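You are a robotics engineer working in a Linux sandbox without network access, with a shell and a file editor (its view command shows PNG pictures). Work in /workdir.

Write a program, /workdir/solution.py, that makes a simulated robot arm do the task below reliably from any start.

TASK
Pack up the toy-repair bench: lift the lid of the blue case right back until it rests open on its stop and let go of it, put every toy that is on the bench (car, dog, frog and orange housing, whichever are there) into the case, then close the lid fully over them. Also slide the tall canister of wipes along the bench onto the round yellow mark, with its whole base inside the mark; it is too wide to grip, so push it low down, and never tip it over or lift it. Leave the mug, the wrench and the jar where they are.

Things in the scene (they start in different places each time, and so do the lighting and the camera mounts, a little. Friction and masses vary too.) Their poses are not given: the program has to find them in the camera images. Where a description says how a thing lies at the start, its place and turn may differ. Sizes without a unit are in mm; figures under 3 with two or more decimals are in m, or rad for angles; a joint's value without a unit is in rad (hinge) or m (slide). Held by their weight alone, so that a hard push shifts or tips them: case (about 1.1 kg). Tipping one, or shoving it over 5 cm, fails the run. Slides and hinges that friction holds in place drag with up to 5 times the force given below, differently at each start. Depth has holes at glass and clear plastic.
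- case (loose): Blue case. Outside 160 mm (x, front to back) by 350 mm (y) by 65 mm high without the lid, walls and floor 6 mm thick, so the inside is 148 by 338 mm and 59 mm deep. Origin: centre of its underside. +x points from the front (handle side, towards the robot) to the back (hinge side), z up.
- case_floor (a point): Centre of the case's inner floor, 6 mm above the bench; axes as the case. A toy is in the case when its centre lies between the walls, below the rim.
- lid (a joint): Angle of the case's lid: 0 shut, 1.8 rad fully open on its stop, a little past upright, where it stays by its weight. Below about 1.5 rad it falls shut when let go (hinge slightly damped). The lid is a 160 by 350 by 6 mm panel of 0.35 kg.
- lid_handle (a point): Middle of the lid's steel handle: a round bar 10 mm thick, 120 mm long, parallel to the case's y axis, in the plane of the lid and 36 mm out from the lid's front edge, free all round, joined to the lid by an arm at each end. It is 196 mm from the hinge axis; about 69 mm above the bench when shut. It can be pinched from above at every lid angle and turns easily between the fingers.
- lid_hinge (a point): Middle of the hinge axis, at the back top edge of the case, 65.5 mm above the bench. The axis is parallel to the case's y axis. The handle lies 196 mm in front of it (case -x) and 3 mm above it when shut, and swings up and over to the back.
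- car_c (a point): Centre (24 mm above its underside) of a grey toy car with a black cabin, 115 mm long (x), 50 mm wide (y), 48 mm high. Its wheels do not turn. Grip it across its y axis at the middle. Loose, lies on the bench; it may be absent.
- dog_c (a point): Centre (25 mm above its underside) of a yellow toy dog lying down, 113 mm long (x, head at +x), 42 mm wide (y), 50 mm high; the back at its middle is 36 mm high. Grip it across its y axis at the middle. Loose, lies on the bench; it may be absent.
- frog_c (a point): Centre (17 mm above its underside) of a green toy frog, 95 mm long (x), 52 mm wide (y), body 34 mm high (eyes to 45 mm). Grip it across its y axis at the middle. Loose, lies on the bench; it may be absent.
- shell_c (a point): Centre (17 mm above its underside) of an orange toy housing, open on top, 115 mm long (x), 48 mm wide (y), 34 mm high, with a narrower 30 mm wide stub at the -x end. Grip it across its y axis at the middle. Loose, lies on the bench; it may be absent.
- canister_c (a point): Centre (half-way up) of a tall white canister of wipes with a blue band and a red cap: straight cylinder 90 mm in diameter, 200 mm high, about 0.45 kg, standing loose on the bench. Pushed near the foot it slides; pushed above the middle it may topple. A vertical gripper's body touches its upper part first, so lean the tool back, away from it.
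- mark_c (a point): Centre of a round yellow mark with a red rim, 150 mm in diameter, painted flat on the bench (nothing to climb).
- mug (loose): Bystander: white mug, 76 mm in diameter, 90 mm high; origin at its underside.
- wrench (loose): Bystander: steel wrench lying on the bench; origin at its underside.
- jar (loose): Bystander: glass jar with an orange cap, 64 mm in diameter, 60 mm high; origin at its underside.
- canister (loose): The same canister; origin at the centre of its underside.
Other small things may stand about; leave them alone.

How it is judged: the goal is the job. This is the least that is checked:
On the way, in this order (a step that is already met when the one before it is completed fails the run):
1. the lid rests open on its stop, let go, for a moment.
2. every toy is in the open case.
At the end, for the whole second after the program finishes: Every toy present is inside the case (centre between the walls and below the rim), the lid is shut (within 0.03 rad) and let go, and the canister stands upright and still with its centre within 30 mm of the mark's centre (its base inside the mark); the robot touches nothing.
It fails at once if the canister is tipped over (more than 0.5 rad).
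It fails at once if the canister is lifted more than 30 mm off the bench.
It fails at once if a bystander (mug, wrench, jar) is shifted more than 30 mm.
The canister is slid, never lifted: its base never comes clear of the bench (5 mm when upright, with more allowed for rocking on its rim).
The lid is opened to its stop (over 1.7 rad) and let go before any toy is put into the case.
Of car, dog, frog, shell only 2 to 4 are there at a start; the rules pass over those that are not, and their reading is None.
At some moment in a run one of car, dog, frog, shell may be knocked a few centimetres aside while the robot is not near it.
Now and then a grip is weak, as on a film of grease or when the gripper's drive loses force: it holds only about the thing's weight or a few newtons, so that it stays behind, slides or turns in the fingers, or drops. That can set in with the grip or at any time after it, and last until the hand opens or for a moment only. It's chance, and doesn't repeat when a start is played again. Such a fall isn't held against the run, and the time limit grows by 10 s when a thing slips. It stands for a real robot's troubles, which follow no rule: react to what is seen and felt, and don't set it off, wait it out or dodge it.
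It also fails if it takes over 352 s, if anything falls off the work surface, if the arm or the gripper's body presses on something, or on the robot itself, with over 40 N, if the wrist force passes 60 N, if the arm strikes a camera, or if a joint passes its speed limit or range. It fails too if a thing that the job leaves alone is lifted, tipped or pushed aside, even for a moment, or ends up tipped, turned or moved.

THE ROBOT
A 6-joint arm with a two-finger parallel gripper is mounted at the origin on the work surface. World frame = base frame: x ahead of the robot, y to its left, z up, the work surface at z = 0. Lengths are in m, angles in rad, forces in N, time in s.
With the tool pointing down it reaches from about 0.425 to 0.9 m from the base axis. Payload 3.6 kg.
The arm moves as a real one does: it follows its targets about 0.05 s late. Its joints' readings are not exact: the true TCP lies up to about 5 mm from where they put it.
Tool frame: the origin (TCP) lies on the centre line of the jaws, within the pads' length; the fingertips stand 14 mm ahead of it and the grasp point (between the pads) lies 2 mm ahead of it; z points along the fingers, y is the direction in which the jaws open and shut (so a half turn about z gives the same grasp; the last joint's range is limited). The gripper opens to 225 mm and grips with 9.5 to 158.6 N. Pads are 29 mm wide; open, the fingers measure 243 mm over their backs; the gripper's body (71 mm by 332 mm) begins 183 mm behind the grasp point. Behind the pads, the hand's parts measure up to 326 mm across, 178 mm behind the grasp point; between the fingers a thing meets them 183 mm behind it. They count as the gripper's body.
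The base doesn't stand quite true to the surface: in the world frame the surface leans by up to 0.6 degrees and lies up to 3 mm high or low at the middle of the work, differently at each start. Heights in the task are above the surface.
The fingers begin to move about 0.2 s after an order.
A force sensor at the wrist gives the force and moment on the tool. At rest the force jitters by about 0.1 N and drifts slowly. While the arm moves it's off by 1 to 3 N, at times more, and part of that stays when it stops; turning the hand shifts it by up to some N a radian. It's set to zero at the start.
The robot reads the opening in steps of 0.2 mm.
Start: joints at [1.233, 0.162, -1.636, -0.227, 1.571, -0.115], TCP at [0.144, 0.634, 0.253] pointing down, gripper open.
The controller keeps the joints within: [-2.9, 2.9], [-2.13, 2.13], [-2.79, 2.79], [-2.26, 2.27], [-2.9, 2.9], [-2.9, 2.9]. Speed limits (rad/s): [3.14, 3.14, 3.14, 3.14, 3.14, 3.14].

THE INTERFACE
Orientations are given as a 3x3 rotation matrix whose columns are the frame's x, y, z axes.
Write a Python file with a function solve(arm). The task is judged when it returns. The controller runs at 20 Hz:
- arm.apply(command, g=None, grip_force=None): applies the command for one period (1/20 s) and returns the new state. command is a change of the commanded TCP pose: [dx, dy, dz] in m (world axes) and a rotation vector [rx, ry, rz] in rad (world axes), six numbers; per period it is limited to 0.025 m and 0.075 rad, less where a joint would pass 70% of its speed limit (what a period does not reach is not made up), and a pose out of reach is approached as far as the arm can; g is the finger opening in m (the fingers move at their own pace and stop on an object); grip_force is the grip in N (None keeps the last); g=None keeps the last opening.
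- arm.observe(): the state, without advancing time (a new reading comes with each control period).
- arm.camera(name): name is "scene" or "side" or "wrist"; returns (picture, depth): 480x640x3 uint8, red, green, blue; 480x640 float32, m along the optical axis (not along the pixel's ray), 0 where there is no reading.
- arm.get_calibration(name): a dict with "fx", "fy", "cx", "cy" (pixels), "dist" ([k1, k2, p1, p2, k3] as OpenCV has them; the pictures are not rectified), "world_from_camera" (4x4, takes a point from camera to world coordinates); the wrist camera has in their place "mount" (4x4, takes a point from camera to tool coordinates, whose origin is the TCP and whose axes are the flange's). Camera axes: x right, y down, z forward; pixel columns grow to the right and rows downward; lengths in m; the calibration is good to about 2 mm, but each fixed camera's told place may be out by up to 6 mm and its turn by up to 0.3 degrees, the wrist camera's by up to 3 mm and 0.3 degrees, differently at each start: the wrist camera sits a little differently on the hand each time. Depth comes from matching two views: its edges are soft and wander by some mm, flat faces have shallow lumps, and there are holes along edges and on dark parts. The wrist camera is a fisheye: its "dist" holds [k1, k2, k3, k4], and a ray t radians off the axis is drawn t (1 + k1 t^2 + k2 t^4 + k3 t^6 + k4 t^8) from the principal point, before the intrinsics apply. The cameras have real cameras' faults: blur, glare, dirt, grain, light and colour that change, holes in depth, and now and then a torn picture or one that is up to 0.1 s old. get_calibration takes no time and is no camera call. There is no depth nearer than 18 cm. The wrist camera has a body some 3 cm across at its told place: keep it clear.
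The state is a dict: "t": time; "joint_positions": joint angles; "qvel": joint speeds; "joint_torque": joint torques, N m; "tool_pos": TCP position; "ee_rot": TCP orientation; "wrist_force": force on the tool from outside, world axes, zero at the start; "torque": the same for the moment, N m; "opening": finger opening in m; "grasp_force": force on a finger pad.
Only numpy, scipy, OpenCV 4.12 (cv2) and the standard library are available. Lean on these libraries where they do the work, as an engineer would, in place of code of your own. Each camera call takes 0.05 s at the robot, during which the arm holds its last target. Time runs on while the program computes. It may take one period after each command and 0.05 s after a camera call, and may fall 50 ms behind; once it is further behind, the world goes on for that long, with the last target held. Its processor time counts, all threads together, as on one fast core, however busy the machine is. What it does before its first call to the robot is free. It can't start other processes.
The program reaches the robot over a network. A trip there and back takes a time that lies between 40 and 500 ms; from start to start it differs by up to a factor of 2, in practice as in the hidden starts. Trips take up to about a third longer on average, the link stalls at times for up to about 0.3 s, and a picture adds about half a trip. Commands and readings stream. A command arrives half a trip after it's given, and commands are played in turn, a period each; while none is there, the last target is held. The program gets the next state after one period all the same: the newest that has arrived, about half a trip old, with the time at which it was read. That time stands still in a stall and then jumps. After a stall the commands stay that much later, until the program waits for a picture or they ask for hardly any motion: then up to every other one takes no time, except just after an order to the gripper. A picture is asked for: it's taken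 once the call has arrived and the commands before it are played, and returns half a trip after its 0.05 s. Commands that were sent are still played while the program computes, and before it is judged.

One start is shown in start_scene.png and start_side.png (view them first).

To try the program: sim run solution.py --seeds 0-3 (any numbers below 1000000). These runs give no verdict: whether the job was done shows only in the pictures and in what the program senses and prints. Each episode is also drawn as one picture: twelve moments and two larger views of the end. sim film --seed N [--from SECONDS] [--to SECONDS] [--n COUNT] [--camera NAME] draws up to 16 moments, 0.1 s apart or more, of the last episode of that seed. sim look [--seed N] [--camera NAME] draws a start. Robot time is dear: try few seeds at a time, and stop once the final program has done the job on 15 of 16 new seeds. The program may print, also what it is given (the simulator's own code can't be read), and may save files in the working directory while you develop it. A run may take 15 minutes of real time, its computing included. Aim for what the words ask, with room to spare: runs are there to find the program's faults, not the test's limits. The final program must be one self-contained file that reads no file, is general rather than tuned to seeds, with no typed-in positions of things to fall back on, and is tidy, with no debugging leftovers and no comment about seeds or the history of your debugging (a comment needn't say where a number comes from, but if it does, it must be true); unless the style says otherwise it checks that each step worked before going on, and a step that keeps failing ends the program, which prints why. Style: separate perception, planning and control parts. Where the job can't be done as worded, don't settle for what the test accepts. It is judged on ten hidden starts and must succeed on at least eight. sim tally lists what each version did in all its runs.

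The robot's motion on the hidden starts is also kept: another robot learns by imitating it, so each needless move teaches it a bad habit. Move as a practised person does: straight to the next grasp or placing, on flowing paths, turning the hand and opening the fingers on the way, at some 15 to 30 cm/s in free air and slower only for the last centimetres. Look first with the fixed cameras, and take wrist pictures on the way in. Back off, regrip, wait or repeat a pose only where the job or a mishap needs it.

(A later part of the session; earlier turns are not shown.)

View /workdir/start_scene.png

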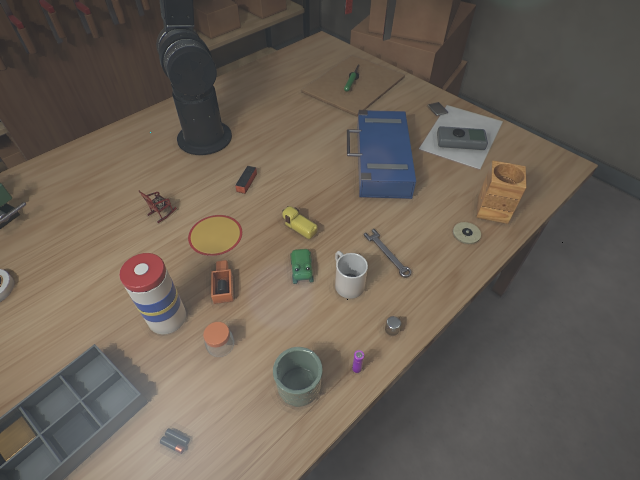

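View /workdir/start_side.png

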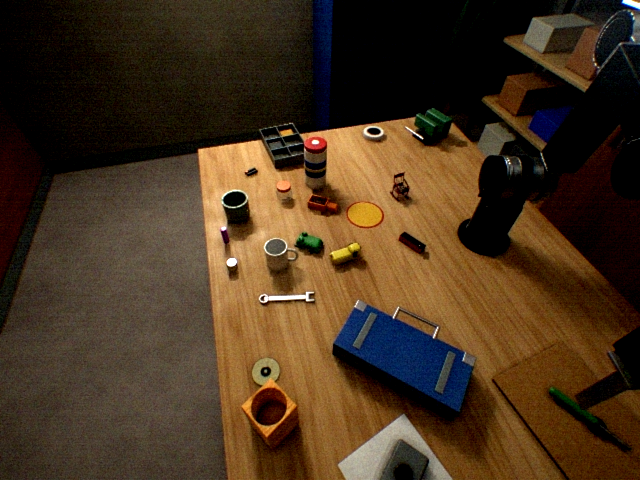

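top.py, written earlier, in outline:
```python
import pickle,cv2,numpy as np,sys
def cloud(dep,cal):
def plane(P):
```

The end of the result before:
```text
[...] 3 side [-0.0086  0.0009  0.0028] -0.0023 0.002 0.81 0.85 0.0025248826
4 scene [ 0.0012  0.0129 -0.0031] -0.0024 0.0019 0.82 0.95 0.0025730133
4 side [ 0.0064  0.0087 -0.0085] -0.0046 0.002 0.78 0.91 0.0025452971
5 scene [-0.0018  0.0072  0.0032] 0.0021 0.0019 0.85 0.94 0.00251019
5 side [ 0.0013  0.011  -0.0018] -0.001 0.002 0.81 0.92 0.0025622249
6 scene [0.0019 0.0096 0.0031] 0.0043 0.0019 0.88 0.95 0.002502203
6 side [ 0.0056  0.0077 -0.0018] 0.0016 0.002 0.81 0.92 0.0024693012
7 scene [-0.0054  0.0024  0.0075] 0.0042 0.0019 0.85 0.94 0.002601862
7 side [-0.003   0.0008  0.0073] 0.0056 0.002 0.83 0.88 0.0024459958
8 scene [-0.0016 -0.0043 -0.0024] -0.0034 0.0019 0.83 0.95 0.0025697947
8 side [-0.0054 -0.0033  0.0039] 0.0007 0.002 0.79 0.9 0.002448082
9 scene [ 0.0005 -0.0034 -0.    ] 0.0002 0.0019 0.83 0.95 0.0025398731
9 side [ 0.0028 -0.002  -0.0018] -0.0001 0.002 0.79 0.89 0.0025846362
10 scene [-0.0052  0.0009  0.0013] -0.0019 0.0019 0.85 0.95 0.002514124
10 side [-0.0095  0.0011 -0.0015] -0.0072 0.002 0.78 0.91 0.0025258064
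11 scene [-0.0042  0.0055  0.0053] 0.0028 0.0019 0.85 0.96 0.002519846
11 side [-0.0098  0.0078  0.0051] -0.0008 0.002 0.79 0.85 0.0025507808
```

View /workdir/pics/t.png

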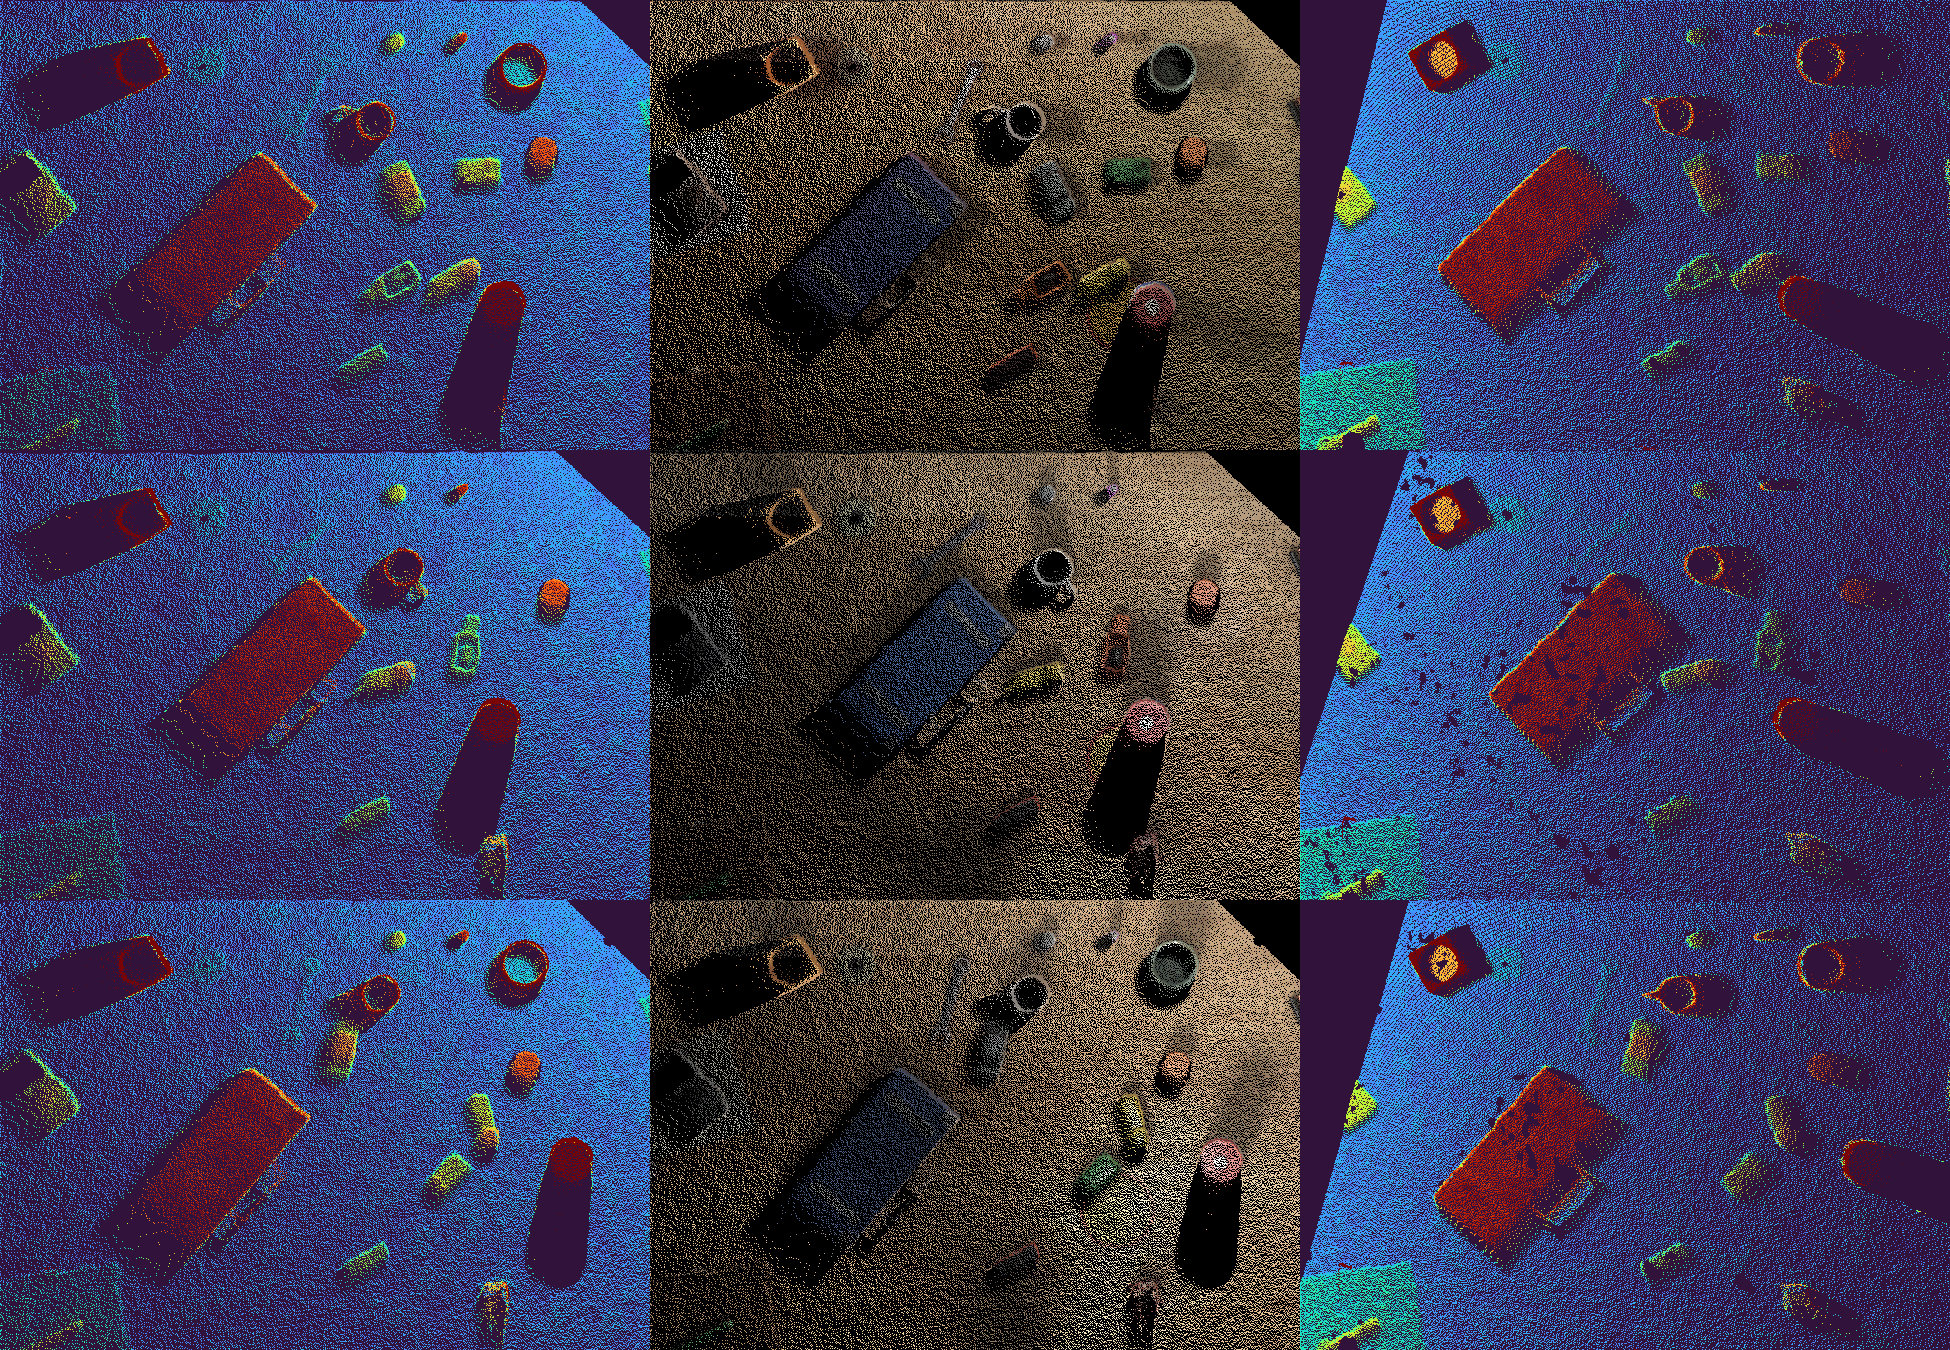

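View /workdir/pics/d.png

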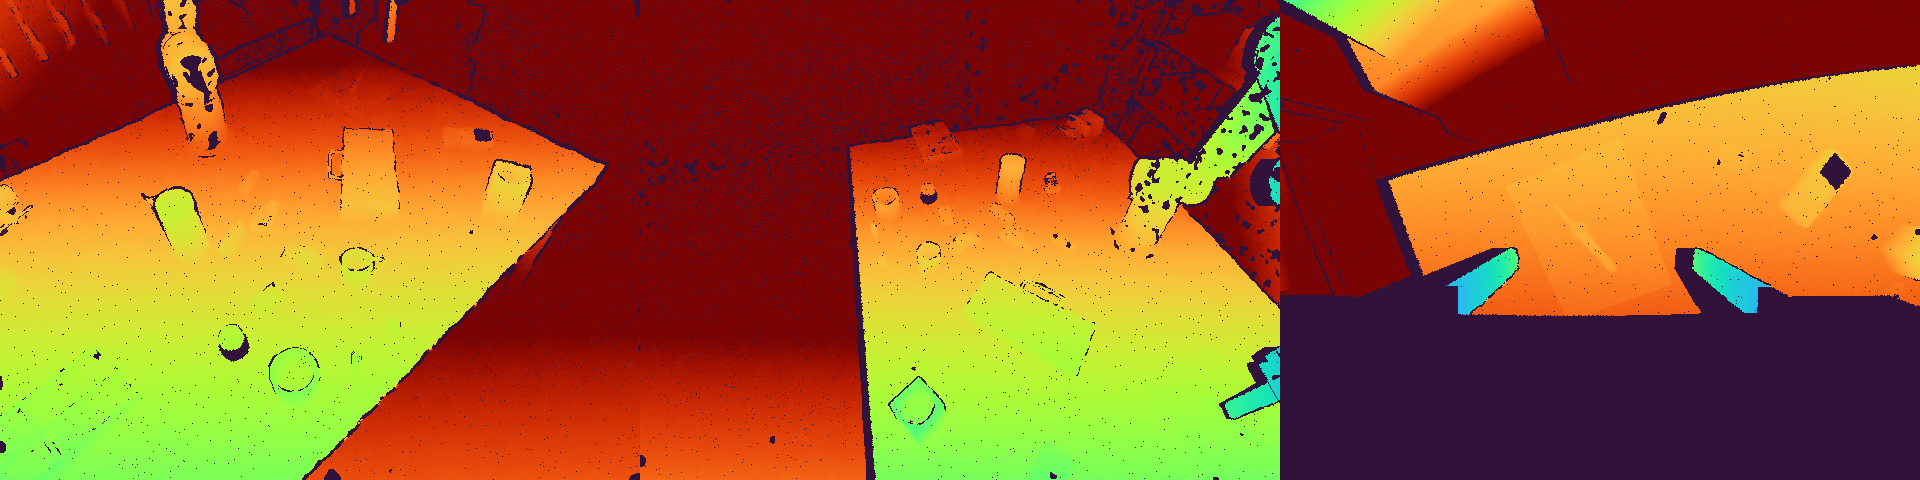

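```bash
cd /workdir; cat > explore.py <<'E'
import numpy as np, pickle
from scipy.spatial.transform import Rotation as Ro
def rot(p): return Ro.from_rotvec([p[4],p[5],0]).as_matrix()@Ro.from_rotvec([0,0,p[3]]).as_matrix()@np.diag([1.,-1,-1])
def solve(arm):
    s=arm.observe(); R=s['ee_rot']
    cur=np.r_[s['tool_pos'],np.arctan2(R[1,0],R[0,0]),0,0]
    log=[];pics=[]
    def go(p,g=None,hold=4):
        nonlocal cur
        p=np.array(p,float);n=int(max(np.linalg.norm(p[:3]-cur[:3])/.15,np.linalg.norm(p[3:]-cur[3:])/.7,.5)*20)
        a=cur.copy()
        for i in range(1,n+1+hold):
            t=min(i/n,1);q=a+(p-a)*(t*t*(3-2*t))
            s=arm.apply(np.r_[q[:3]-cur[:3],Ro.from_matrix(rot(q)@rot(cur).T).as_rotvec()],g=g);cur=q;log.append((q,g,s))
        print(np.round(p,3),np.round(s['tool_pos'],4),np.round(s['joint_positions'],3),np.round(s['wrist_force'],1),s['opening'],s['t'])
    def pic(*ns):
        for n in ns:
            im=arm.camera(n);pics.append((n,im,arm.get_calibration(n),arm.observe(),cur.copy()))
    pic('scene','side')
    go([.44,.2,.26,2.2,0,0],.034);go([.44,.2,.17,2.2,0,0],.034);pic('wrist','scene','side')
    go([.44,.2,.3,1.2,0,0],.08)
    go([.6,-.08,.2,0.3,0,0],.08,10);pic('wrist','scene','side')
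    go([.6,-.08,.14,0.0,0,0],.08,10);pic('wrist')
    go([.75,-.2,.35,0.75,0,0],.08,10);pic('wrist','scene','side')
    go([.75,-.2,.35,-0.75,0,0],.06,10);pic('scene','side')
    go([.6,-.3,.3,-1,.4,0]);go([.6,-.2,.3,0,0,.4]);go([.5,0,.3,1,-.3,-.3]);go([.7,.2,.3,-1,-.3,.3],0.0);go([.5,-.1,.28,0,.3,.3],.1)
    go([.42,0,.15,0,0,0],hold=12);go([.36,0,.15,0,0,0],hold=12)
    pickle.dump((log,pics),open('data/ex.pkl','wb'))
E
sim run explore.py --seeds 2; ls pics
```

```text
seed 2: ran (36.04 s)
  peaks (forces smoothed over 0.04 s; joint_speed as a share of its limit): {'wrist_N': 9.39, 'joint_speed': 0.68}
  printed:
    [0.44 0.2  0.26 2.2  0.   0.  ] [0.4385 0.2017 0.2609] [ 0.276 -0.245 -1.998 -0.186  1.571 -1.921] [ 0.3 -0.6  0.2] 0.033945 4.3917
    [0.44 0.2  0.17 2.2  0.   0.  ] [0.4417 0.2006 0.1971] [ 0.271 -0.19  -2.152 -0.394  1.571 -1.928] [ 0. -0. -3.] 0.033945 5.2
    [0.44 0.2  0.3  1.2  0.   0.  ] [0.4393 0.1999 0.29  ] [ 0.272 -0.246 -1.906 -0.082  1.571 -0.967] [-0.2  0.6  1.3] 0.079935 8.0417
    [ 0.6  -0.08  0.2   0.3   0.    0.  ] [ 0.6002 -0.0799  0.2004] [-0.256  0.098 -1.869 -0.396  1.571 -0.556] [-0.1 -0.   0.3] 0.079935 10.775
    [ 0.6  -0.08  0.14  0.    0.    0.  ] [ 0.6023 -0.0804  0.143 ] [-0.256  0.167 -1.98  -0.581  1.571 -0.256] [-0.3 -0.2  0. ] 0.079935 13.0333
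    [ 0.75 -0.2   0.35  0.75  0.    0.  ] [ 0.7501 -0.1994  0.3497] [-0.356  0.465 -0.931  0.175  1.571 -1.105] [-0.4 -0.1  0.2] 0.079935 15.85
    [ 0.75 -0.2   0.35 -0.75  0.    0.  ] [ 0.7501 -0.1998  0.3505] [-0.357  0.465 -0.929  0.177  1.571  0.391] [-0.5 -0.1  0.2] 0.060006000000000004 19.7917
    [ 0.6 -0.3  0.3 -1.   0.4  0. ] [ 0.6073 -0.2936  0.304 ] [-0.717  0.393 -1.074  0.356  1.85   0.237] [-0.4 -0.  -0.7] 0.060006000000000004 21.95
    [ 0.6 -0.2  0.3  0.   0.   0.4] [ 0.6008 -0.2035  0.3026] [-0.374  0.493 -0.854  0.584  1.45  -0.31 ] [0.3 0.7 1.2] 0.060006000000000004 23.7833
    [ 0.5  0.   0.3  1.  -0.3 -0.3] [ 0.5041 -0.0049  0.3003] [ 0.065 -0.364 -2.229 -0.559  1.265 -0.95 ] [-1.4  1.2  0.5] 0.060006000000000004 25.775
    [ 0.7  0.2  0.3 -1.  -0.3  0.3] [0.6982 0.1946 0.3025] [ 0.277  0.904 -0.103  0.925  1.359  1.275] [4.5 2.5 4.7] 0.000438 28.9167
    [ 0.5  -0.1   0.28  0.    0.3   0.3 ] [ 0.5094 -0.0868  0.2792] [-0.409  0.17  -1.373  0.411  1.699 -0.386] [-1.1 -1.1 -0. ] 0.100083 31.525
    [0.42 0.   0.15 0.   0.   0.  ] [ 0.416  -0.0015  0.1477] [-0.192 -0.317 -2.391 -0.503  1.579 -0.195] [-0.5 -0.3  0.2] 0.100083 33.325
    [0.36 0.   0.15 0.   0.   0.  ] [ 0.3573 -0.0012  0.1487] [-0.221 -0.515 -2.479 -0.396  1.577 -0.223] [-0.6 -0.   0.2] 0.100083 34.4167
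seed 2 drawn, picture: /workdir/pics/film_13_2.png
1 run
d.png
film_13_2.png
m_scene0.png
m_scene1.png
m_side0.png
m_side1.png
m_wrist0.png
m_wrist1.png
t.png
```

View /workdir/pics/film_13_2.png

```bash
cd /workdir; cat > an.py <<'E'
import pickle,numpy as np,cv2
from scipy.spatial.transform import Rotation as Ro
from scipy.optimize import least_squares
log,pics=pickle.load(open('data/ex.pkl','rb'))
Q=np.array([s['joint_positions'] for _,_,s in log]);P=np.array([s['tool_pos'] for _,_,s in log]);R=np.array([s['ee_rot'] for _,_,s in log])
def rv(a,q): return Ro.from_rotvec(np.outer(q,a)).as_matrix()
import itertools
best=[]
ax=dict(x=[1,0,0],y=[0,1,0],z=[0,0,1])
for a5,a6 in itertools.product('xz','xyz'):
  for s5,s6 in itertools.product((1,-1),(1,-1)):
    A=[np.array(v,float) for v in([0,0,1],[0,1,0],[0,-1,0],[0,1,0],s5*np.array(ax[a5]),s6*np.array(ax[a6]))]
    M=np.eye(3)[None];Ms=[]
    for i in range(6): M=M@rv(A[i],Q[:,i]);Ms.append(M)
    E=M.transpose(0,2,1)@R
    best.append((E.std(0).max(),a5,s5,a6,s6,E.mean(0),Ms))
best.sort(key=lambda b:b[0]);b=best[0];print(b[:5],b[5].round(3))
Ms=b[6]
A=np.concatenate([np.tile(np.eye(3),(len(Q),1,1))]+Ms,2).reshape(-1,21)
x=np.linalg.lstsq(A,P.ravel(),rcond=1e-6)[0];print(x.reshape(-1,3).round(4),abs(A@x-P.ravel()).max())
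for i in range(0,75,2): print(i,round(log[i][2]['t'],3),log[i][0][:3].round(3),P[i].round(3),log[i][2]['opening'],log[i][2]['wrist_force'].round(1))
ims=[p[1][0][:,:,::-1] for p in pics[2:]]
while len(ims)%3: ims.append(ims[0]*0)
cv2.imwrite('pics/e.png',np.vstack([np.hstack(ims[i:i+3]) for i in range(0,len(ims),3)]))
E
python3 an.py
```

View /workdir/pics/e.png

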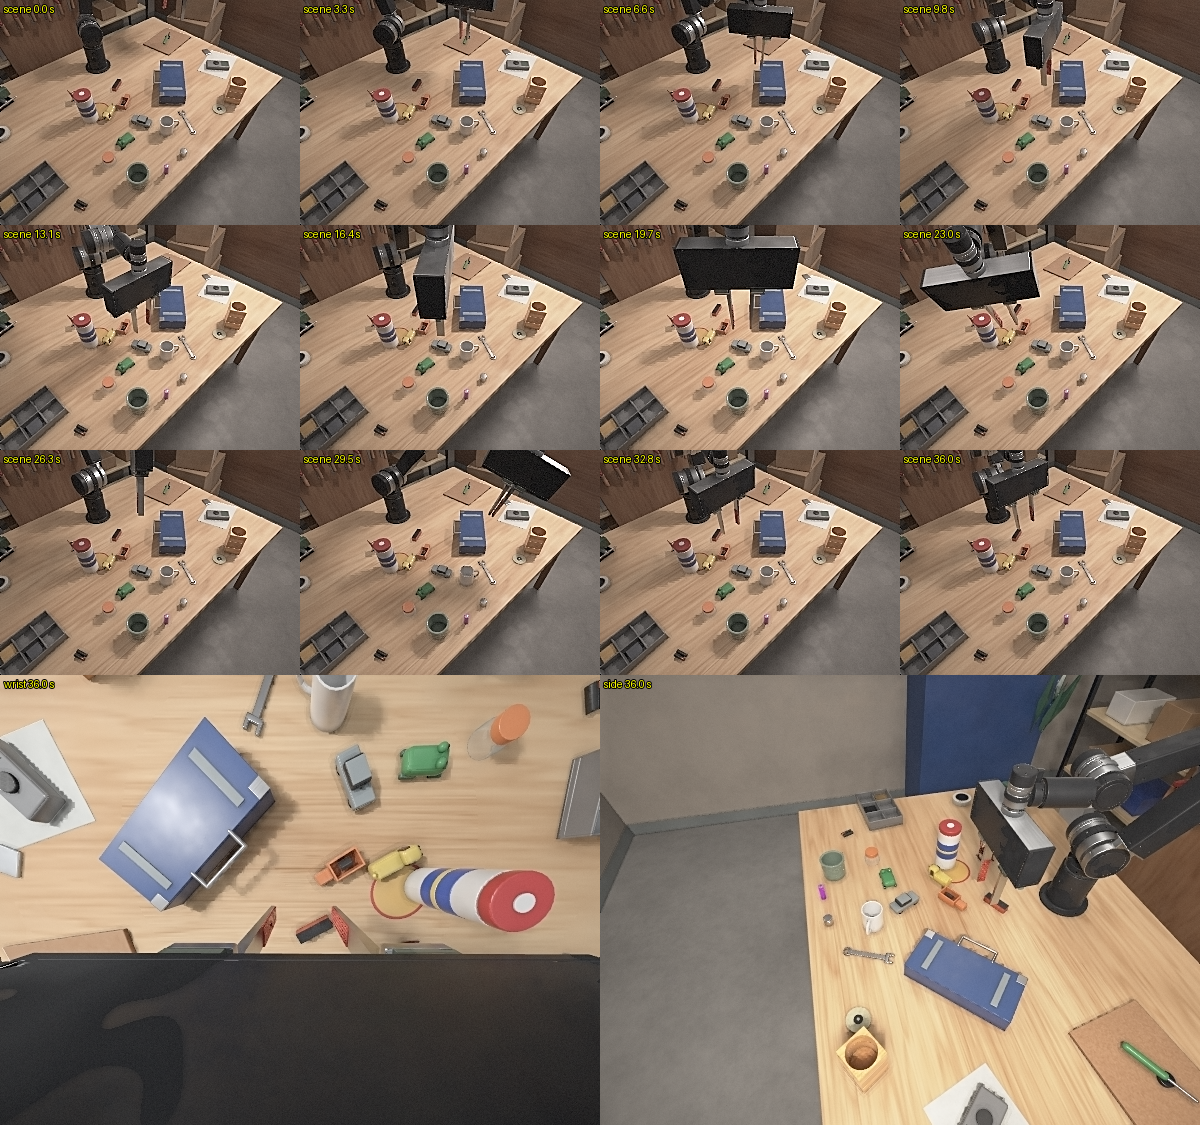

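```text
(np.float64(2.3019266441316145e-16), 'z', 1, 'y', -1) [[ 0. -1. -0.]
 [ 0.  0. -1.]
 [ 1.  0. -0.]]
[[ 0.     -0.      0.1399]
 [-0.      0.0187  0.1399]
 [-0.      0.0187  0.4294]
 [-0.      0.0187  0.3445]
 [-0.      0.0187  0.1204]
 [ 0.     -0.1869  0.1204]
 [ 0.     -0.1869 -0.    ]] 1.0547118733938987e-15
0 0.75 [0.144 0.633 0.252] [0.144 0.634 0.252] 0.224913 [ 0.1 -0.1  0.2]
2 0.833 [0.145 0.631 0.252] [0.144 0.634 0.252] 0.224913 [ 0.  -0.2  0.3]
4 0.933 [0.148 0.627 0.252] [0.144 0.634 0.252] 0.224913 [-0.1 -0.   0.3]
6 1.033 [0.152 0.622 0.252] [0.144 0.634 0.252] 0.224913 [0.1 0.  0.2]
8 1.133 [0.157 0.614 0.252] [0.145 0.633 0.254] 0.224694 [-0.5  0.5  2.1]
10 1.242 [0.163 0.605 0.253] [0.148 0.627 0.254] 0.214401 [-0.6  1.   0.6]
12 1.333 [0.17  0.594 0.253] [0.151 0.622 0.253] 0.202575 [-1.6  1.1 -0.5]
14 1.383 [0.179 0.582 0.253] [0.153 0.619 0.253] 0.19578600000000002 [-0.8  0.9 -0.6]
16 1.55 [0.187 0.569 0.253] [0.164 0.604 0.253] 0.17344800000000002 [-0.2  0.6 -0.4]
18 1.642 [0.197 0.555 0.253] [0.169 0.597 0.254] 0.160965 [-1.1  1.7 -0. ]
20 1.742 [0.208 0.54  0.254] [0.176 0.586 0.254] 0.14738700000000002 [-0.8 -0.1 -0. ]
22 1.85 [0.219 0.524 0.254] [0.186 0.572 0.254] 0.132933 [-0.4  0.6 -0.3]
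24 1.9 [0.23  0.507 0.254] [0.191 0.565 0.254] 0.126144 [-1.1  0.1  1.5]
26 2.033 [0.242 0.49  0.255] [0.204 0.546 0.255] 0.108186 [-0.4  0.7 -0. ]
28 2.125 [0.254 0.472 0.255] [0.214 0.532 0.255] 0.09570300000000001 [-0.6  0.6 -0.2]
30 2.233 [0.266 0.454 0.255] [0.227 0.514 0.256] 0.08103 [-0.7  1.  -0.3]
32 2.3 [0.279 0.435 0.256] [0.235 0.504 0.257] 0.072051 [0.3 0.2 0.1]
34 2.4 [0.292 0.417 0.256] [0.248 0.487 0.258] 0.058692 [-1.3  1.   1. ]
36 2.525 [0.304 0.398 0.256] [0.263 0.464 0.258] 0.041829000000000005 [-0.5 -0.2  0.6]
38 2.642 [0.317 0.38  0.257] [0.278 0.443 0.259] 0.034602 [-0.2 -0.4 -0.3]
40 2.742 [0.33  0.362 0.257] [0.291 0.424 0.259] 0.034164 [ 0.4  0.7 -0.7]
42 2.85 [0.342 0.344 0.257] [0.304 0.404 0.259] 0.033945 [-0.8  0.5  0. ]
44 2.95 [0.354 0.326 0.258] [0.317 0.385 0.26 ] 0.033945 [-0.1 -0.5  0.4]
46 3.05 [0.365 0.31  0.258] [0.33  0.367 0.26 ] 0.033945 [ 0.2 -1.3  0.5]
48 3.15 [0.376 0.294 0.258] [0.342 0.349 0.26 ] 0.033945 [ 0.7 -0.6  1. ]
50 3.25 [0.386 0.279 0.259] [0.354 0.331 0.261] 0.033945 [-0.4 -0.5  0.3]
52 3.35 [0.396 0.264 0.259] [0.366 0.315 0.261] 0.033945 [ 1.  -1.1  0.9]
54 3.442 [0.405 0.251 0.259] [0.376 0.3   0.261] 0.033945 [-0.2  0.2  0.9]
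56 3.517 [0.413 0.239 0.259] [0.384 0.288 0.261] 0.033945 [1.  0.8 0.9]
58 3.65 [0.42  0.229 0.259] [0.397 0.268 0.261] 0.033945 [ 0.6 -1.2  0.4]
60 3.708 [0.427 0.22  0.26 ] [0.402 0.26  0.261] 0.033945 [ 0.4 -0.8  0.3]
62 3.817 [0.432 0.212 0.26 ] [0.411 0.246 0.261] 0.033945 [0.2 0.3 0.9]
64 3.925 [0.436 0.206 0.26 ] [0.418 0.234 0.261] 0.033945 [0.5 0.4 0.9]
66 4.05 [0.438 0.202 0.26 ] [0.425 0.221 0.261] 0.033945 [ 1.9 -1.   0. ]
68 4.142 [0.44 0.2  0.26] [0.429 0.214 0.26 ] 0.033945 [-0.3 -0.5  0.1]
70 4.225 [0.44 0.2  0.26] [0.433 0.208 0.261] 0.033945 [0.  0.  0.2]
72 4.342 [0.44 0.2  0.26] [0.437 0.203 0.261] 0.033945 [ 1.  -0.3  0.4]
74 4.442 [0.44  0.2   0.258] [0.439 0.201 0.261] 0.033945 [ 0.7 -0.3  0.3]
```

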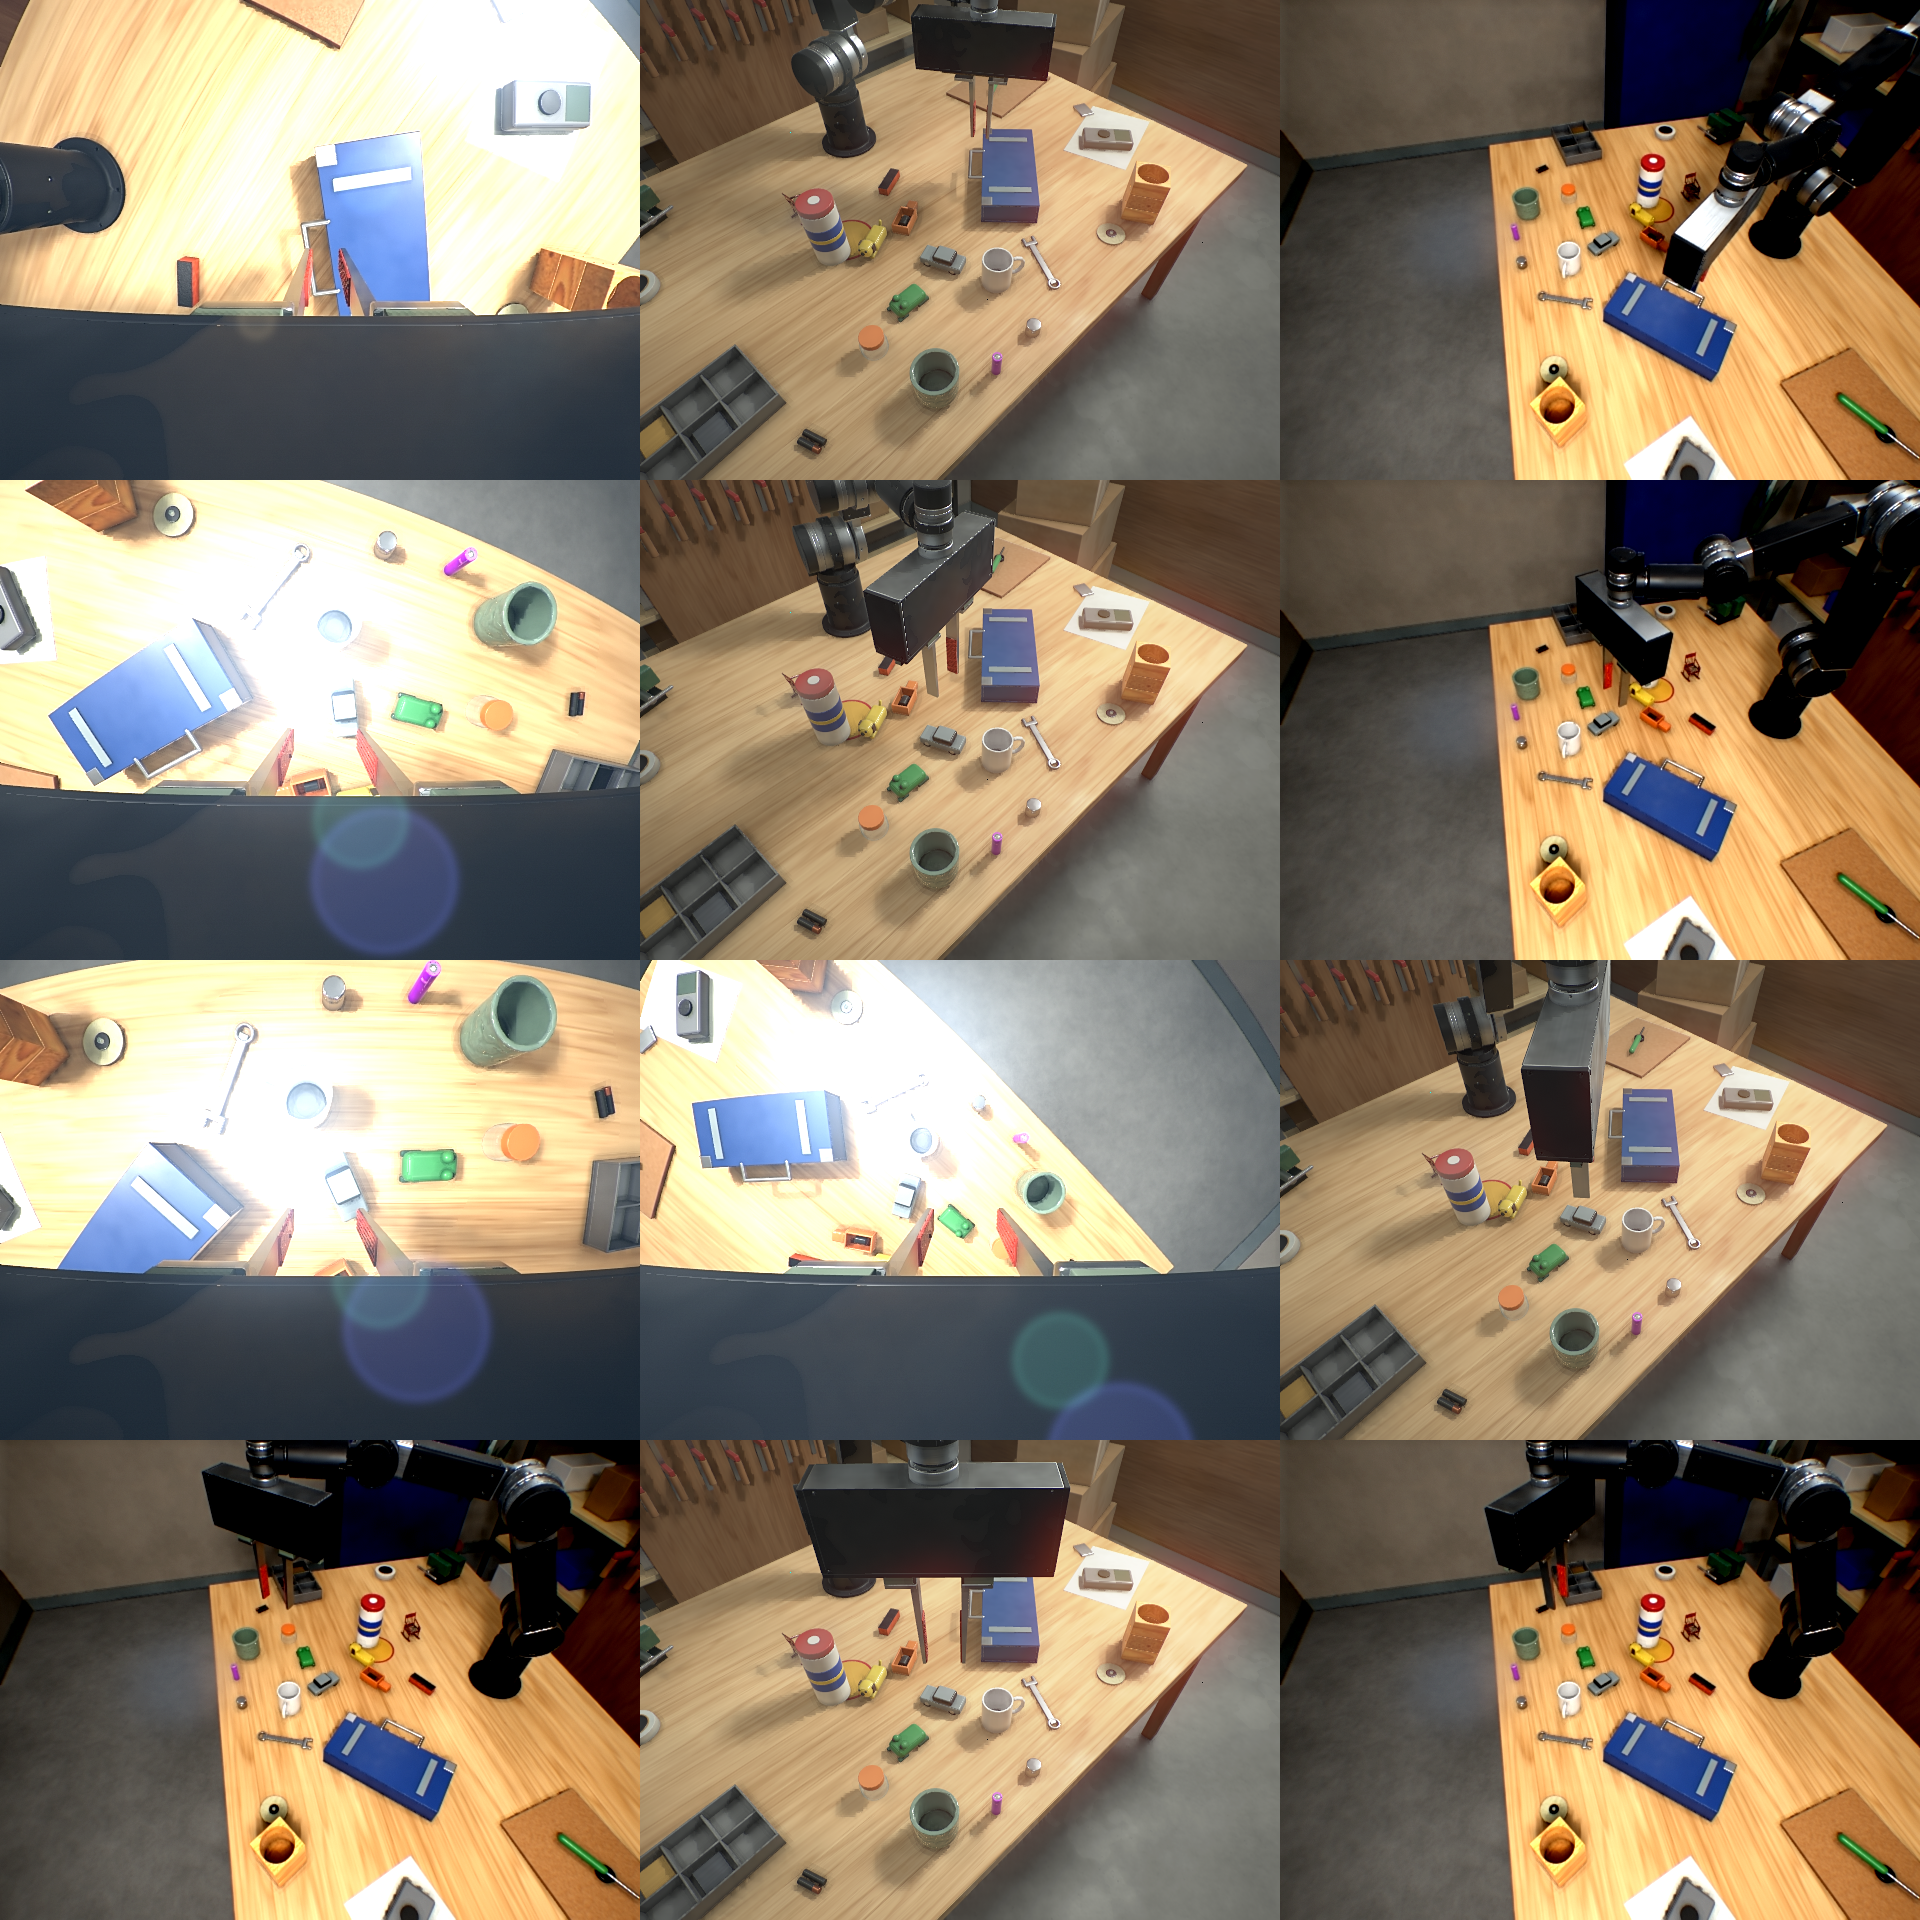

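```bash
cd /workdir; cat > col.py <<'E'
import pickle,cv2,numpy as np
from top import *
out=[]
for k in range(12):
    d=pickle.load(open(f'data/g{k}.pkl','rb'))
    im,dep=d['scene'][0];dep=cv2.medianBlur(dep,3);P=cloud(dep,d['scene_cal']);c,_,_=plane(P[dep>0]);h=P[...,2]-P[...,:2]@c[:2]-c[2]
    im=cv2.GaussianBlur(im,(0,0),1)
    zone=(dep>0)&(P[...,0]>.33)&(P[...,0]<.8)&(abs(P[...,1])<.4)
    wood=np.median(im[zone&(abs(h)<.004)],0)
    hsv=cv2.cvtColor(im,cv2.COLOR_RGB2HSV)
    m=(zone&(h>.015)&(h<.056)).astype(np.uint8)
    tall=cv2.dilate((zone&(h>.06)).astype(np.uint8),np.ones((5,5)))
    n,L,st,ce=cv2.connectedComponentsWithStats(m&(1-tall))
    print(k,wood,cv2.cvtColor(wood.astype(np.uint8)[None,None],cv2.COLOR_RGB2HSV).ravel())
    for i in range(1,n):
        if st[i,4]>200:
            v=hsv[L==i];print('   ',st[i,4],P[L==i].mean(0).round(2),'H',np.percentile(v[:,0],[15,50,85]),'S',np.percentile(v[:,1],[15,50,85]),'V',np.median(v[:,2]))
E
python3 col.py; python3 - <<'E'
import pickle,cv2,numpy as np
log,pics=pickle.load(open('/workdir/data/ex.pkl','rb'))
o=[]
for i in (2,5,8):
    n,(im,d),c,s,p=pics[i]
    o.append(np.hstack([cv2.resize(im[100:330,180:480,::-1],None,fx=2.5,fy=2.5),cv2.resize(cv2.applyColorMap(np.clip((d[100:330,180:480]-p[2]-.17)/.14*255,0,255).astype(np.uint8),cv2.COLORMAP_TURBO),None,fx=2.5,fy=2.5,interpolation=0)]))
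cv2.imwrite('/workdir/pics/e.png',np.vstack(o))
E
```

View /workdir/pics/e.png

```text
0 [220. 189. 153.] [ 16  78 220]
    493 [0.57 0.16 0.05] H [106. 111. 118.] S [28. 36. 42.] V 116.0
    512 [0.64 0.06 0.04] H [60. 66. 69.] S [38. 57. 74.] V 153.5
    632 [ 0.55 -0.16  0.03] H [ 8. 11. 12.] S [ 87. 122. 136.] V 159.0
    894 [ 0.63 -0.32  0.04] H [21. 26. 28.] S [ 97. 119. 135.] V 208.0
1 [207. 170. 131.] [ 15  94 207]
    708 [ 0.46 -0.1   0.03] H [  0.  11. 165.] S [ 4.   24.   62.95] V 127.0
    540 [0.71 0.08 0.03] H [154. 161. 168.] S [48. 61. 80.] V 85.0
    516 [ 0.56 -0.19  0.02] H [49. 57. 59.] S [ 89.25  95.   100.  ] V 150.5
    277 [ 0.48 -0.35  0.03] H [17. 19. 20.] S [36.  50.  70.6] V 160.0
2 [182. 161. 128.] [ 18  76 182]
    560 [0.63 0.13 0.03] H [ 14. 111. 113.] S [31. 36. 40.] V 80.0
    645 [0.5  0.01 0.03] H [ 30. 101. 105.] S [ 8.  16.  21.4] V 117.0
    767 [ 0.58 -0.32  0.02] H [ 7. 10. 11.] S [ 88. 125. 139.] V 125.0
3 [200. 168. 133.] [ 16  85 200]
    585 [ 0.55 -0.08  0.04] H [19. 23. 24.] S [102. 126. 133.] V 200.0
    530 [0.69 0.02 0.04] H [114. 115. 117.] S [37. 47. 52.] V 76.0
    291 [ 0.49 -0.3   0.04] H [14. 15. 15.] S [66. 68. 71.] V 146.0
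    640 [ 0.61 -0.23  0.03] H [ 6.  9. 10.] S [ 98.85 130.   150.  ] V 154.0
    269 [ 0.76 -0.14  0.03] H [15. 16. 17.] S [47.4 67.  71. ] V 141.0
4 [195. 160. 118.] [ 16 101 195]
    468 [ 0.44 -0.09  0.02] H [ 9. 11. 12.] S [121. 152. 175.] V 161.5
    492 [0.64 0.12 0.03] H [160. 168. 174.] S [44. 62. 91.] V 78.0
    602 [ 0.45 -0.21  0.03] H [20. 23. 24.] S [119. 140. 147.] V 190.0
    287 [ 0.42 -0.31  0.03] H [18. 19. 22.] S [34. 63. 70.] V 140.0
    831 [ 0.63 -0.11  0.03] H [14. 25. 66.] S [ 8. 14. 65.] V 139.0
    724 [ 0.66 -0.26  0.03] H [46. 57. 61.] S [85. 94. 99.] V 127.0
5 [188. 163. 124.] [ 18  87 188]
    510 [ 0.49 -0.07  0.03] H [51.35 63.   66.  ] S [ 75.    99.   112.65] V 142.0
    529 [0.67 0.12 0.04] H [106. 115. 125.] S [17. 34. 54.] V 73.0
    736 [ 0.61 -0.15  0.03] H [ 17.25  79.   120.  ] S [ 6. 13. 39.] V 123.0
    292 [ 0.76 -0.13  0.03] H [15.  17.5 22. ] S [49.  66.5 74. ] V 123.0
6 [144. 121.  95.] [ 16  87 144]
    560 [0.65 0.19 0.04] H [110. 110. 111.] S [69. 79. 83.] V 93.0
    626 [ 0.48 -0.15  0.04] H [ 18.75  98.   102.  ] S [ 7.   12.5  22.25] V 100.0
    769 [ 0.62 -0.34  0.03] H [60. 66. 67.] S [ 81.  107.  111.8] V 110.0
7 [218. 181. 142.] [ 15  89 218]
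    494 [0.61 0.14 0.04] H [114. 128. 140.] S [14. 21. 29.] V 73.0
    515 [ 0.46 -0.2   0.03] H [50. 59. 63.] S [55. 82. 99.] V 172.0
    642 [0.7  0.01 0.04] H [14.15 30.   90.  ] S [ 3.  9. 37.] V 135.0
    713 [ 0.56 -0.27  0.04] H [20. 24. 27.] S [ 68. 115. 145.] V 211.0
8 [242. 215. 170.] [ 19  76 242]
    586 [0.71 0.21 0.03] H [118. 121. 123.] S [30. 36. 42.] V 85.0
    570 [0.52 0.06 0.03] H [21. 26. 29.] S [102. 124. 144.] V 239.0
    812 [ 0.56 -0.11  0.03] H [ 11.   21.5 109. ] S [ 7.   15.   55.35] V 164.0
    328 [ 0.39 -0.32  0.03] H [16. 16. 19.] S [65.05 81.   83.  ] V 193.0
    653 [ 0.68 -0.01  0.02] H [11. 12. 14.] S [105.8 145.  167. ] V 206.0
    562 [ 0.54 -0.24  0.03] H [55. 65. 66.] S [ 82. 104. 114.] V 195.0
    346 [ 0.76 -0.16  0.03] H [14. 15. 17.] S [33.75 67.   71.  ] V 181.0
9 [185. 150. 112.] [ 16 101 185]
    492 [0.61 0.16 0.03] H [116. 117. 120.] S [26. 33. 39.] V 63.0
    503 [0.55 0.03 0.03] H [22. 27. 28.] S [113. 130. 137.] V 185.0
    486 [ 0.43 -0.1   0.03] H [51. 63. 66.] S [ 84. 101. 111.] V 126.0
    873 [ 0.63 -0.13  0.03] H [18. 60. 86.] S [10. 14. 45.] V 115.0
    597 [ 0.52 -0.36  0.02] H [ 8.  9. 10.] S [ 90.2 143.  163. ] V 127.0
10 [222. 182. 138.] [ 16  96 222]
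    599 [0.62 0.25 0.03] H [ 12. 125. 130.] S [28.  34.  65.3] V 76.0
    536 [ 0.44 -0.15  0.03] H [53. 60. 63.] S [ 88.25 103.   111.  ] V 159.0
    655 [ 0.65 -0.02  0.03] H [19. 21. 25.] S [ 92. 124. 152.] V 217.0
    910 [ 0.56 -0.19  0.03] H [13. 17. 75.] S [ 2.35 14.   61.  ] V 149.0
11 [182. 155. 120.] [ 17  87 182]
    518 [0.64 0.18 0.04] H [111. 113. 115.] S [43. 48. 54.] V 79.0
    572 [0.54 0.05 0.03] H [ 5.  9. 10.] S [ 74.65 101.   126.  ] V 125.0
    722 [ 0.49 -0.07  0.04] H [18. 60. 85.] S [ 7.   10.   30.85] V 132.5
```

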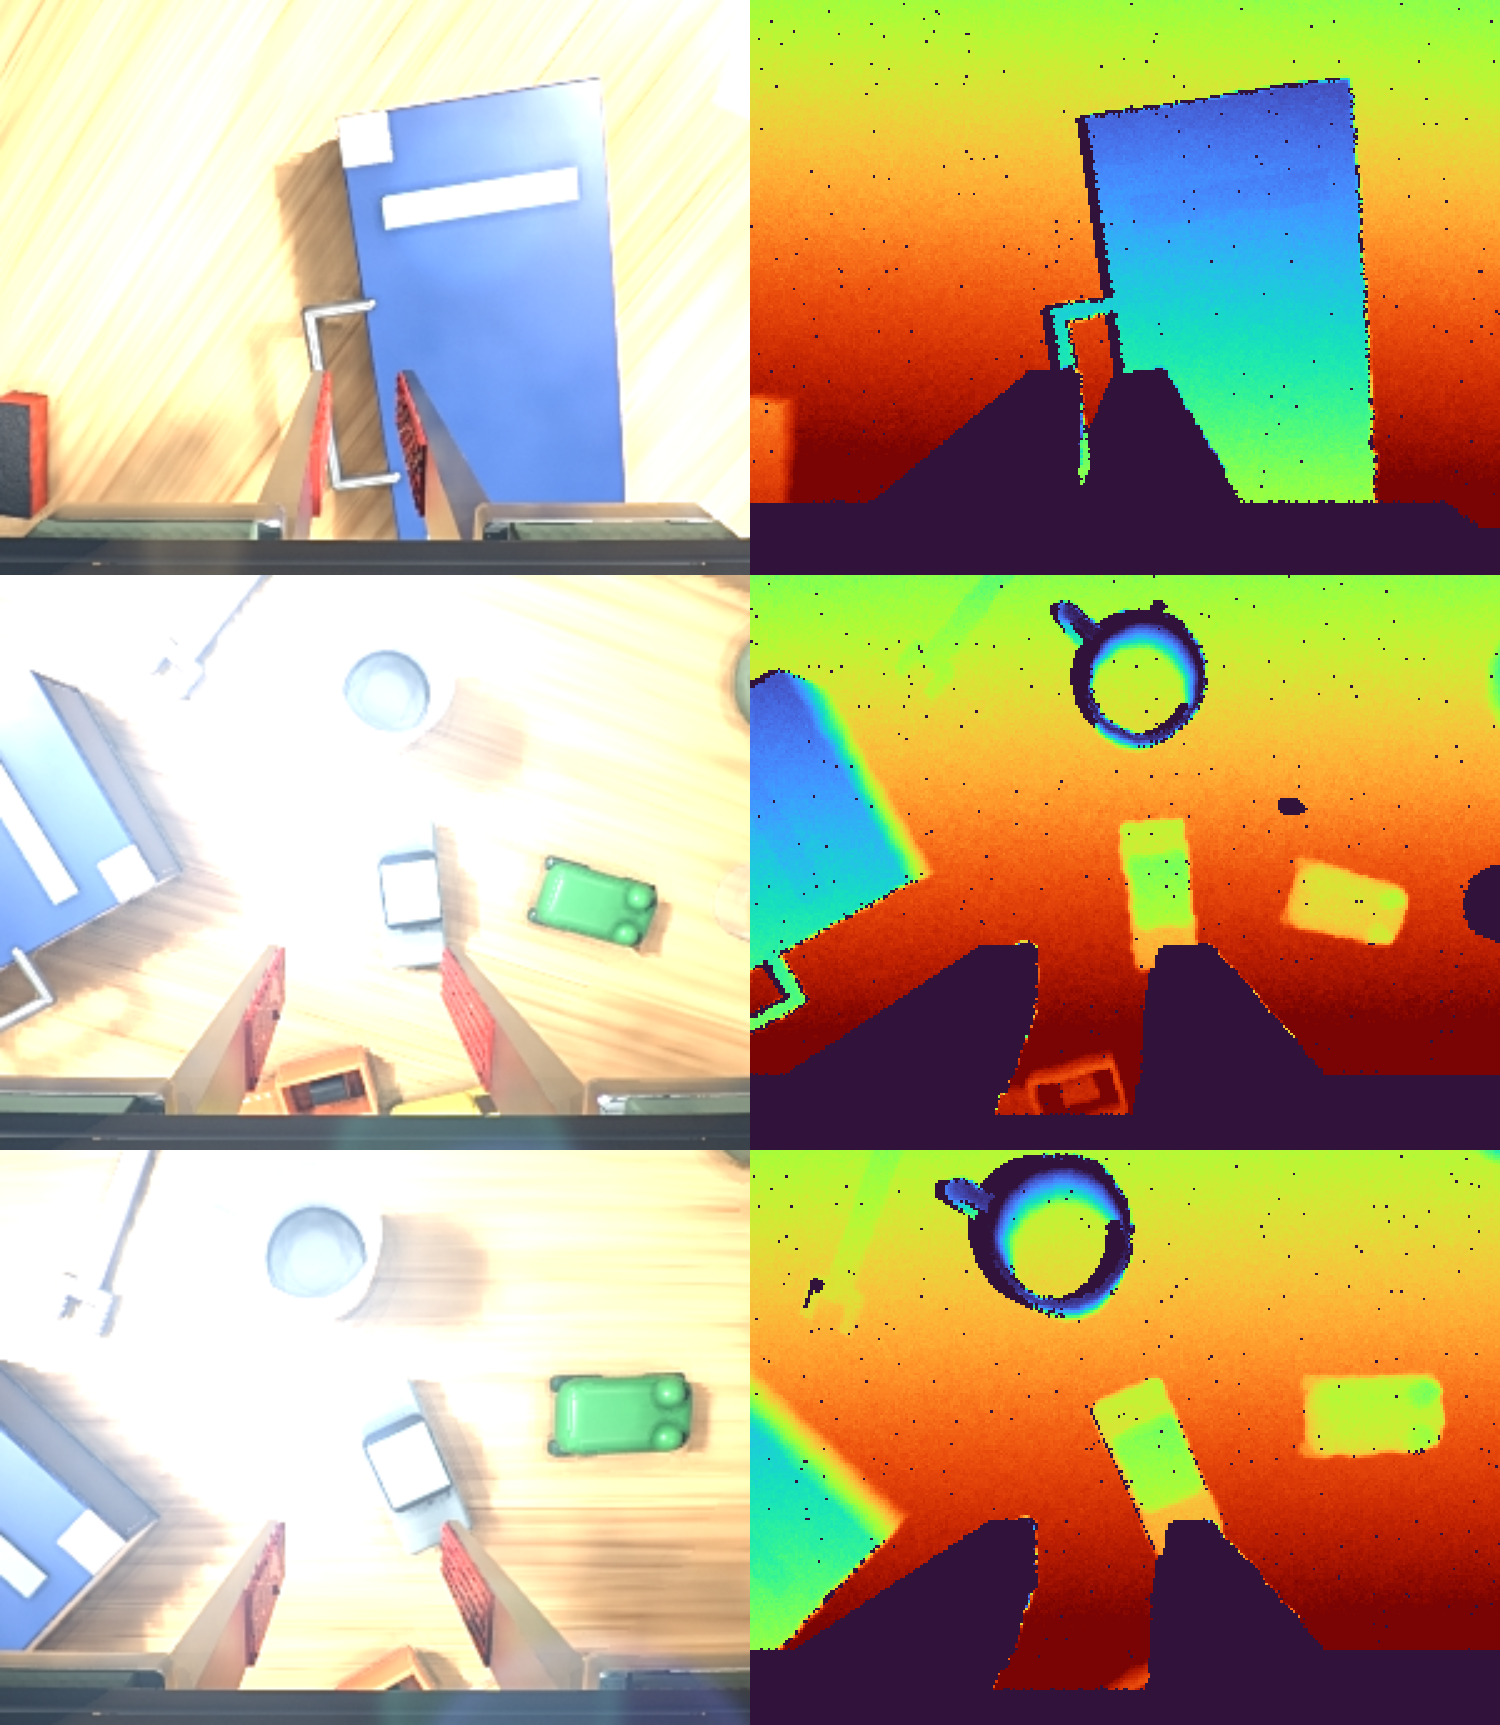

